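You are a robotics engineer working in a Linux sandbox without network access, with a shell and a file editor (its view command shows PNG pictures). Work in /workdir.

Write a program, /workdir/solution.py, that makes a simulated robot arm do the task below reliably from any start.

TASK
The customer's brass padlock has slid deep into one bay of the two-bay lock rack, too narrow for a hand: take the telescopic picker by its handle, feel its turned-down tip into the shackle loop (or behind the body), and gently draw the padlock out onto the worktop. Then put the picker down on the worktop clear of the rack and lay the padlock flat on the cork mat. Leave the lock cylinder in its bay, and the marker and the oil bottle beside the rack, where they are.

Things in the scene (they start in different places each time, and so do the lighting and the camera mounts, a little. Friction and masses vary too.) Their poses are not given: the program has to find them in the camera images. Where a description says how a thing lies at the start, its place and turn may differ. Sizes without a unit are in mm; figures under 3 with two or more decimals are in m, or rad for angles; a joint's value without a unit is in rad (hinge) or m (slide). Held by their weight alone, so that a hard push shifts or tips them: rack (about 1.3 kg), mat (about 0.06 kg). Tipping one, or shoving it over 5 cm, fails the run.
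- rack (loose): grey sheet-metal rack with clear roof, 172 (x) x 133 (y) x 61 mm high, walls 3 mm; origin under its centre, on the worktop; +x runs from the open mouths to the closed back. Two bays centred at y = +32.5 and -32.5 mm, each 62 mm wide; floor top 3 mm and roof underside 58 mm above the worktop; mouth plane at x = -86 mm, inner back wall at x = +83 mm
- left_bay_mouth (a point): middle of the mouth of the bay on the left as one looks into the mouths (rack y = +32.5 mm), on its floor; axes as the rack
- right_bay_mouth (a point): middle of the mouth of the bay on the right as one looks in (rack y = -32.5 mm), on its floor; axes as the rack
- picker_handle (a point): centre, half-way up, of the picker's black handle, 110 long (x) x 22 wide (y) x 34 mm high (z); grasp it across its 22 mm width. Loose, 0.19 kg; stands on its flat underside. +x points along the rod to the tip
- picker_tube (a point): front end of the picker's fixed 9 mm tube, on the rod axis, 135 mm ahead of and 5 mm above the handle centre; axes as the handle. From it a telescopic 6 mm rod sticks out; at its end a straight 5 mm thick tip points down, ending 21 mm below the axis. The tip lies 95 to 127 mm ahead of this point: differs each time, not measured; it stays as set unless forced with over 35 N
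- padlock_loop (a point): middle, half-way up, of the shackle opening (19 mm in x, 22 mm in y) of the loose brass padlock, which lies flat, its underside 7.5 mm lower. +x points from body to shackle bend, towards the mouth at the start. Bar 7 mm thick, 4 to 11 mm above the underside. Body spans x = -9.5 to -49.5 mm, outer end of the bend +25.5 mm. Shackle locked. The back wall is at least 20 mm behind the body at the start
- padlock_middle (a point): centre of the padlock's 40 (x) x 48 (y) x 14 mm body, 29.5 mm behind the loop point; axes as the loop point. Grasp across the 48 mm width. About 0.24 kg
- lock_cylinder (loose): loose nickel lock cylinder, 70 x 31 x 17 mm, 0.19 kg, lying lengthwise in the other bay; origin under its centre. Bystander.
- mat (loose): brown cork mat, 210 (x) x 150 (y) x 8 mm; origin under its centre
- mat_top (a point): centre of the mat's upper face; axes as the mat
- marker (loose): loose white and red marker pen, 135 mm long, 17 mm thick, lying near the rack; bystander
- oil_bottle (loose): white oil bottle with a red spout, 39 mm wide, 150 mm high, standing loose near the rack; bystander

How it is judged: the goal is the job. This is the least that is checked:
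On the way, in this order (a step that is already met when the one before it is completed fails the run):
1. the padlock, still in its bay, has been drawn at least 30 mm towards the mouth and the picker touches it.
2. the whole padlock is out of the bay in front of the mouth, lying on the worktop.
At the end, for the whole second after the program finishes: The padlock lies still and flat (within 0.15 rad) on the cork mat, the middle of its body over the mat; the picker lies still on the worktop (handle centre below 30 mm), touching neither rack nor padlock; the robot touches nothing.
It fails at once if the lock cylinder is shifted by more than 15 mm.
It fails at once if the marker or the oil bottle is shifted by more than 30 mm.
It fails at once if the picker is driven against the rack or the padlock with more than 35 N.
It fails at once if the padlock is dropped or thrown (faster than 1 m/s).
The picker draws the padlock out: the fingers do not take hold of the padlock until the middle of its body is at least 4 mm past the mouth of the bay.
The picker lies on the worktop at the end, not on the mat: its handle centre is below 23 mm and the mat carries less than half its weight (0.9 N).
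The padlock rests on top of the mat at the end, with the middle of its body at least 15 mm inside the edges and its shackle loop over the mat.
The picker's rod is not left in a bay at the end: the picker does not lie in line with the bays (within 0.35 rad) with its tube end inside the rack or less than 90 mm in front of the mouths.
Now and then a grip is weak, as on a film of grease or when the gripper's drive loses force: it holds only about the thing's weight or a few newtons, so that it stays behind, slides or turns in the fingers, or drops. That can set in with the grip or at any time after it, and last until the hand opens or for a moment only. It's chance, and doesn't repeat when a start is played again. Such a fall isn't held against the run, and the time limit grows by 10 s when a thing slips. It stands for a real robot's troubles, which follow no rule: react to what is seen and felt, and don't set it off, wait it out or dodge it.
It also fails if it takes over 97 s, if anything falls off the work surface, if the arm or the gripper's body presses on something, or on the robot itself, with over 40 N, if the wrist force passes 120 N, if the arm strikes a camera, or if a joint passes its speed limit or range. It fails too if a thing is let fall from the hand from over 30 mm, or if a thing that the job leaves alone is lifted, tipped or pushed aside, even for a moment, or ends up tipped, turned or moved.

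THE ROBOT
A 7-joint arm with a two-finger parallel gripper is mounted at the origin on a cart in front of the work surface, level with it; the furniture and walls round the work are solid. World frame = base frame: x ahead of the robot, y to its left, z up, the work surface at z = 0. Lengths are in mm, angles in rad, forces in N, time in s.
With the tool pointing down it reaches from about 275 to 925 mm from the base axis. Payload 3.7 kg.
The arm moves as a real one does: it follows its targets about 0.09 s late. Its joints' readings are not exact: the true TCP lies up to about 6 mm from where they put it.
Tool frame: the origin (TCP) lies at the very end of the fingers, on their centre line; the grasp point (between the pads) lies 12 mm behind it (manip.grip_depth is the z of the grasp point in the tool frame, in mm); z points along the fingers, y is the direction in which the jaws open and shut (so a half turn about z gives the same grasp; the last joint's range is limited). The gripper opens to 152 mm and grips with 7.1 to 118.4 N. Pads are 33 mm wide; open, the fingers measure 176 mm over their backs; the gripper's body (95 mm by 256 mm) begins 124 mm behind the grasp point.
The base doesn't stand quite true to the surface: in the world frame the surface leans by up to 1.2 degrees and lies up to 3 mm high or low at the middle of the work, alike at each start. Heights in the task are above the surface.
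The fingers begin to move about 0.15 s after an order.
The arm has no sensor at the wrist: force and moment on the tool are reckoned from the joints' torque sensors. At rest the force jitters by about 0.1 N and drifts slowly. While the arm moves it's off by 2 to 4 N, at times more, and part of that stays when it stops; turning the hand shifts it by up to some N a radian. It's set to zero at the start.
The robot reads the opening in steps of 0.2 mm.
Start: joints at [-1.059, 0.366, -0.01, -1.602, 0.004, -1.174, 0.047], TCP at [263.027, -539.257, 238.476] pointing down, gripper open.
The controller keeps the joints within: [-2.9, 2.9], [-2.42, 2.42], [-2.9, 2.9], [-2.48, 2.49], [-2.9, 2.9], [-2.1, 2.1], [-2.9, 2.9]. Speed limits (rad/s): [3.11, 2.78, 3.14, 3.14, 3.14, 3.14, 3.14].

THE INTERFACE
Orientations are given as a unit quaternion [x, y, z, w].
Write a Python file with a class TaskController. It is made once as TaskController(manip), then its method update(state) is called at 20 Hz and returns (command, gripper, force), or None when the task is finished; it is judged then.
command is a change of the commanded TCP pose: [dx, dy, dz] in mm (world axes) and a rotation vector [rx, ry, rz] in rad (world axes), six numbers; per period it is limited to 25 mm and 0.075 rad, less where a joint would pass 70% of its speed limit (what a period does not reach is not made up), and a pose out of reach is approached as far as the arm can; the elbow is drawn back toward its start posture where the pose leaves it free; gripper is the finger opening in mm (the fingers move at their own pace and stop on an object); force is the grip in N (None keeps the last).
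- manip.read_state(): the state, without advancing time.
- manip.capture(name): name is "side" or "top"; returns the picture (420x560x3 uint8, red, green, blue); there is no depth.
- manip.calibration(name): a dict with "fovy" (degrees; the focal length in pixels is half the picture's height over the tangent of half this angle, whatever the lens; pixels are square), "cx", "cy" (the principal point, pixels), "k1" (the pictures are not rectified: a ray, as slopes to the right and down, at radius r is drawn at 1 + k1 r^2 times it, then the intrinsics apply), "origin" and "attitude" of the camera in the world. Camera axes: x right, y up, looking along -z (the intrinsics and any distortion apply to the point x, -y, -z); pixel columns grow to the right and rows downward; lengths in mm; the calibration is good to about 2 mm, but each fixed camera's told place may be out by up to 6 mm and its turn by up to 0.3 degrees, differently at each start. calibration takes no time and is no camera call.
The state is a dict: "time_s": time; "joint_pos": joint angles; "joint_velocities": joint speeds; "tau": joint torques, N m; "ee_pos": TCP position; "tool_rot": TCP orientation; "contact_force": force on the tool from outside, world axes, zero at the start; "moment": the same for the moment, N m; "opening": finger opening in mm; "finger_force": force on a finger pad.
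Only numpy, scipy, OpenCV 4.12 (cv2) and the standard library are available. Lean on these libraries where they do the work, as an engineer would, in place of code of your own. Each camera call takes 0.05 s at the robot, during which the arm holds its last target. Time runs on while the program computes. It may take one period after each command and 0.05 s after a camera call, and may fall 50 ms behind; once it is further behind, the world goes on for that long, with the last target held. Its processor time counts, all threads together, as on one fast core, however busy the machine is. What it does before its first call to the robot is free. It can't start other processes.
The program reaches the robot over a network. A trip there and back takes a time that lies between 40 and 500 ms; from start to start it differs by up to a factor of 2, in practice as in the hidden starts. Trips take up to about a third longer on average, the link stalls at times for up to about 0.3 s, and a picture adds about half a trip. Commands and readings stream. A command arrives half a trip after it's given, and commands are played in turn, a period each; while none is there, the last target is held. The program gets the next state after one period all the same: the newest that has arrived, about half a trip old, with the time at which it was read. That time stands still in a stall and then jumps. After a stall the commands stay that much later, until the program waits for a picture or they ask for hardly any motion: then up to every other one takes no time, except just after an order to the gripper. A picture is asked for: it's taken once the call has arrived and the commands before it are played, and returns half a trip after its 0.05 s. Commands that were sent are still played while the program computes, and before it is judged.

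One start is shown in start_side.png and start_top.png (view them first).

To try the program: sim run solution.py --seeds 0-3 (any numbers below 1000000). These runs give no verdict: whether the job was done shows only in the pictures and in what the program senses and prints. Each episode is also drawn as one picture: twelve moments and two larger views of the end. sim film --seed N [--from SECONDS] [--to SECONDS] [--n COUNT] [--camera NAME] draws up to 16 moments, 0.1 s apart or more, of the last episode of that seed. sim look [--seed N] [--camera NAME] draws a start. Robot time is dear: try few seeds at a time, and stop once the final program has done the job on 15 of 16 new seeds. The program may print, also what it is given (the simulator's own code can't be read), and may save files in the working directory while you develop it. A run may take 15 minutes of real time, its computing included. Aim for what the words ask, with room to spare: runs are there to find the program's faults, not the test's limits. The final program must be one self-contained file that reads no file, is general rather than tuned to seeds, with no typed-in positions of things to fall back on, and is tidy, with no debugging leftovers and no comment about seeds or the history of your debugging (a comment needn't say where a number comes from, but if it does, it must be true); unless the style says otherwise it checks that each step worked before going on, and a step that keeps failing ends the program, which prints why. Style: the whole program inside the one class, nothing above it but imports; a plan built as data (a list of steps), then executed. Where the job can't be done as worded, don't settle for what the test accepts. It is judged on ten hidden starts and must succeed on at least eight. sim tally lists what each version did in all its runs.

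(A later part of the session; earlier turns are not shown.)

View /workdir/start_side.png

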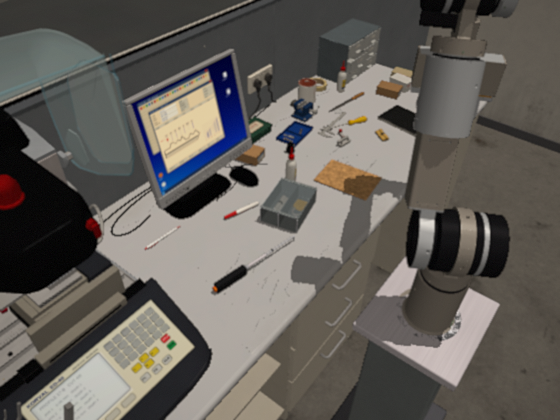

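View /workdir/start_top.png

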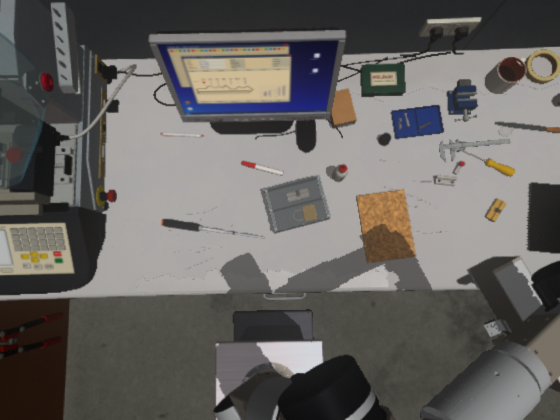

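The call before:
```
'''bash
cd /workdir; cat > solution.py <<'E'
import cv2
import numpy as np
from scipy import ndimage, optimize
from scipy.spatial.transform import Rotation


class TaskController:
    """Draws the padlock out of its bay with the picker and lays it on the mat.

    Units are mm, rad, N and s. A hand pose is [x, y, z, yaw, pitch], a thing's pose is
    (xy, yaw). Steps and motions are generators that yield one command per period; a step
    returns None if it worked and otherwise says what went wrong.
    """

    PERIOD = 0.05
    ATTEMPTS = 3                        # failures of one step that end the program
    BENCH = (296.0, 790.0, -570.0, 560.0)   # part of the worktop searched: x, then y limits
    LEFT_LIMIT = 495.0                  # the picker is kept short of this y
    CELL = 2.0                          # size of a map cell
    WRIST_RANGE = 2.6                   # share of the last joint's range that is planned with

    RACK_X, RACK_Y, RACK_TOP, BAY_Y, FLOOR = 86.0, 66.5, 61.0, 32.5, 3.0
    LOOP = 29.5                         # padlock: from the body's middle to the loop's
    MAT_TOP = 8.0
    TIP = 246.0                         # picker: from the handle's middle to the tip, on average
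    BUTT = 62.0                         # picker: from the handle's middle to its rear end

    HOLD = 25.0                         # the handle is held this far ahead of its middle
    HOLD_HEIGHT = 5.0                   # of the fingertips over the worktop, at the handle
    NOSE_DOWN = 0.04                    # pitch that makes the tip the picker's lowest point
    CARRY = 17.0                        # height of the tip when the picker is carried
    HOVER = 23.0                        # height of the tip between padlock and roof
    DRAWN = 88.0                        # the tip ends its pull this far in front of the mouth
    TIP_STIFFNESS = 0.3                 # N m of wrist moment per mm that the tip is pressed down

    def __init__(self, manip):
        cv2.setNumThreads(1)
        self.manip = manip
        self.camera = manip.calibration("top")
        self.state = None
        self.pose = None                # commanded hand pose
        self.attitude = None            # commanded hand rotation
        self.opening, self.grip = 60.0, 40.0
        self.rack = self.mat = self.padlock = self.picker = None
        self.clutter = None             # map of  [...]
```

View /workdir/pics/a.png

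```text
d0 t 1.19 0.02 0.01 [ 27.54 -30.6 ] turn -1.86 room0 23 min 23 swing 0.00 0.33 park [-211.   45.] 0.75 room 50
d1 t 0.83 0.02 0.02 [ 26.18 -33.6 ] turn -0.64 room0 60 min 42 swing 0.00 0.00 park [-241.    0.] 0.00 room 50
d2 t 0.85 0.03 0.01 [ 31.99 -36.34] turn -0.15 room0 36 min 36 swing 0.00 0.00 park [-211.   45.] 0.00 room 50
d3 t 0.85 0.02 0.01 [ 21.28 -32.35] turn 2.78 room0 67 min 42 swing 0.00 0.00 park [-241.  -15.] 0.00 room 50
d4 t 0.96 0.02 0.01 [15.9  31.29] turn 2.80 room0 89 min 36 swing 0.00 0.00 park [-211.  -45.] 0.30 room 49
d5 t 0.90 0.02 0.02 [39.92 33.61] turn -0.41 room0 56 min 32 swing 0.10 0.25 park [-211.  -45.] 0.60 room 48
d6 t 0.92 0.02 0.01 [ 36.42 -32.17] turn -1.15 room0 32 min 32 swing 0.00 0.00 park [-136.   60.] 0.00 room 50
d7 t 1.13 0.02 0.01 [ 32.74 -32.42] turn -2.29 room0 114 min 42 swing 0.00 0.00 park [-241.  -60.] 0.00 room 52
100 t 0.91 0.03 0.02 [38.43 34.16] turn -1.94 room0 29 min 29 swing 0.08 0.07 park [-241.   -0.] 0.90 room 51
101 t 0.89 0.02 0.01 [ 36.39 -35.24] turn 2.35 room0 40 min 40 swing 0.00 0.00 park [-226.  -90.] 0.00 room 51
102 t 1.13 0.03 0.01 [ 39.83 -32.38] turn -1.29 room0 80 min 42 swing 0.00 0.00 park [-181.   45.] 0.00 room 50
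103 t 0.90 0.02 0.02 [35.26 29.19] turn -2.16 room0 74 min 41 swing 0.00 0.00 park [-181.  105.] 0.00 room 53
104 t 0.78 0.02 0.01 [25.89 33.72] turn 2.89 room0 60 min 33 swing 0.28 0.32 park [-211.  -45.] 0.75 room 49
105 t 0.85 0.03 0.01 [ 29.25 -32.91] turn -0.50 room0 117 min 42 swing 0.00 0.00 park [-166.   45.] 0.00 room 50
106 t 0.93 0.02 0.02 [35.13 28.5 ] turn -0.47 room0 0 min 0 swing 0.00 0.00 park [-211.  -45.] 0.00 room 48
107 t 0.89 0.03 0.02 [ 19.21 -29.36] turn -0.98 room0 38 min 38 swing 0.00 0.00 park [-181.   45.] 0.00 room 54
108 t 0.90 0.02 0.01 [ 26.28 -31.75] turn -2.05 room0 64 min 42 swing 0.00 0.00 park [-181.   45.] 0.00 room 53
109 t 0.86 0.03 0.02 [30.12 30.21] turn 0.35 room0 28 min 28 swing 0.00 0.00 park [-211.  -45.] 0.30 room 49
110 t 0.86 0.02 0.01 [23.42 33.45] turn -0.40 room0 33 min 33 swing 0.10 0.35 park [-226.   90.] 0.75 room 50
111 t 0.89 0.02 0.01 [30.42 30.4 ] turn -0.44 room0 12 min 12 swing 0.00 0.00 park [-241.   -0.] 0.00 room 50
112 t 0.67 0.02 0.01 [19.27 30.29] turn -2.37 room0 20 min 20 swing 0.00 0.10 park [-181.  120.] 0.45 room 55
113 t 0.71 0.02 0.01 [ 16.5  -30.84] turn 0.76 room0 71 min 43 swing 0.00 0.00 park [-196.   45.] 0.00 room 50
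114 t 0.66 0.02 0.01 [30.14 33.55] turn -1.14 room0 73 min 42 swing 0.00 0.00 park [-241.   -0.] 0.00 room 50
115 t 0.66 0.02 0.01 [ 19.47 -32.09] turn -0.11 room0 82 min 42 swing 0.00 0.00 park [-181.   45.] 0.00 room 50
116 t 0.68 0.02 0.01 [ 22.51 -32.57] turn -1.44 room0 49 min 23 swing 0.00 0.00 park [-166.   45.] 0.00 room 50
117 t 0.72 0.02 0.01 [ 14.77 -33.12] turn -1.68 room0 22 min 22 swing 0.00 0.00 park [-241.  -60.] 0.00 room 51
118 t 0.76 0.02 0.01 [ 25.31 -28.4 ] turn -0.91 room0 71 min 40 swing 0.00 0.00 park [-151.   45.] 0.00 room 50
119 t 0.70 0.03 0.02 [32.2  28.85] turn -0.37 room0 67 min 42 swing 0.06 0.05 park [-226.  -30.] 0.30 room 50
120 t 0.91 0.02 0.01 [27.84 33.42] turn 0.15 room0 68 min 42 swing 0.00 0.00 park [-136.  120.] 0.15 room 56
121 t 0.82 0.02 0.02 [ 21.03 -35.6 ] turn 2.58 room0 31 min 31 swing 0.00 0.15 park [-151.   60.] 0.30 room 49
122 t 0.86 0.02 0.01 [33.51 29.99] turn -0.36 room0 80 min 42 swing 0.00 0.00 park [-241.  -15.] 0.00 room 52
123 t 0.96 0.02 0.01 [ 34.35 -31.53] turn -2.00 room0 20 min 20 swing 0.00 0.00 park [-136.   60.] 0.00 room 50
124 t 0.80 0.02 0.01 [31.75 33.25] turn 0.56 room0 81 min 42 swing 0.00 0.00 park [-226.  -45.] 0.00 room 60
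125 t 0.72 0.02 0.01 [ 24.88 -32.29] turn -0.42 room0 79 min 42 swing 0.00 0.23 park [-241.   15.] 0.60 room 50
126 t 0.69 0.02 0.01 [16.93 32.03] turn -0.22 room0 33 min 33 swing 0.00 0.00 park [-136.  105.] 0.00 room 50
127 t 0.75 0.02 0.01 [23.79 32.78] turn -0.94 room0 73 min 41 swing 0.00 0.00 park [-181.  105.] 0.00 room 53
128 t 0.69 0.02 0.02 [15.55 31.13] turn 2.84 room0 96 min 42 swing 0.01 0.00 park [-226.  -45.] 0.00 room 59
129 t 0.88 0.02 0.01 [ 35.9  -33.77] turn 0.45 room0 76 min 41 swing 0.00 0.00 park [-181.   45.] 0.00 room 50
130 t 0.82 0.02 0.01 [32.9  32.63] turn 2.47 room0 15 min 15 swing 0.00 0.00 park [-211.  -45.] 0.30 room 49
131 t 0.71 0.02 0.01 [18.5  36.13] turn -0.39 room0 94 min 42 swing 0.00 0.00 park [-211.  -60.] 0.00 room 49
132 t 0.73 0.02 0.01 [34.67 32.19] turn -1.81 room0 91 min 42 swing 0.00 0.00 park [-241.   -0.] 0.00 room 51
133 t 1.25 0.02 0.02 [ 27.62 -32.02] turn -1.81 room0 18 min 18 swing 0.00 0.00 park [-226.   30.] 0.00 room 50
134 t 0.99 0.02 0.01 [23.39 31.68] turn -0.43 room0 15 min 15 swing 0.00 0.00 park [-166.  105.] 0.00 room 52
135 t 0.93 0.02 0.01 [22.21 30.94] turn -1.41 room0 78 min 40 swing 0.00 0.00 park [-241.  -15.] 0.00 room 54
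136 t 0.85 0.02 0.01 [ 19.73 -29.31] turn 0.53 room0 70 min 42 swing 0.00 0.00 park [-181.   60.] 0.00 room 53
137 t 1.13 0.02 0.01 [26.31 29.78] turn -2.84 room0 78 min 43 swing 0.00 0.00 park [-211.  -45.] 0.00 room 49
138 t 0.81 0.02 0.01 [ 15.77 -34.07] turn -0.39 room0 9 min 9 swing 0.00 0.00 park [-181.   60.] 0.00 room 54
139 t 0.97 0.02 0.01 [ 36.28 -32.93] turn 2.26 room0 57 min 42 swing 0.00 0.00 park [-241.  -60.] 0.00 room 50
140 t 0.77 0.02 0.01 [28.12 31.27] turn -1.66 room0 91 min 42 swing 0.02 0.00 park [-226.  -30.] 0.00 room 51
141 t 0.75 0.02 0.01 [ 28.73 -32.57] turn -0.49 room0 27 min 27 swing 0.00 0.50 park [-136.   90.] 0.45 room 54
142 t 0.73 0.02 0.01 [33.46 32.05] turn -0.00 room0 11 min 11 swing 0.00 0.00 park [-241.   45.] 0.00 room 50
143 t 0.86 0.02 0.01 [ 27.89 -34.72] turn -1.94 room0 53 min 42 swing 0.00 0.00 park [-181.   60.] 0.15 room 59
144 t 0.77 0.02 0.02 [ 27.21 -31.02] turn -0.42 room0 74 min 43 swing 0.00 0.00 park [-151.   45.] 0.00 room 51
145 t 0.98 0.02 0.01 [ 20.99 -29.51] turn -0.21 room0 91 min 42 swing 0.00 0.00 park [-181.   45.] 0.00 room 51
146 t 0.87 0.02 0.02 [ 16.42 -32.17] turn -0.03 room0 74 min 42 swing 0.00 0.00 park [-211. -105.] 0.00 room 49
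147 t 1.04 0.03 0.02 [32.72 30.45] turn -3.03 room0 102 min 30 swing 0.00 0.00 park [-226.  -45.] 0.00 room 51
in [4. 2.] in2 [-3.   2.5] ltouch [-3.   1.5] True [-88.42 -30.59] 0.038439337219542846
in [-5.5 -2. ] in2 [-5.5 -2. ] ltouch [-8. -6.] True [-89.   -38.08] 0.09351927884088962
in [ 1.5 -2. ] in2 [ 1.5 -2. ] ltouch [ 0.5 -4.5] True [-88.99 -30.95] 0.03178462888180178
```

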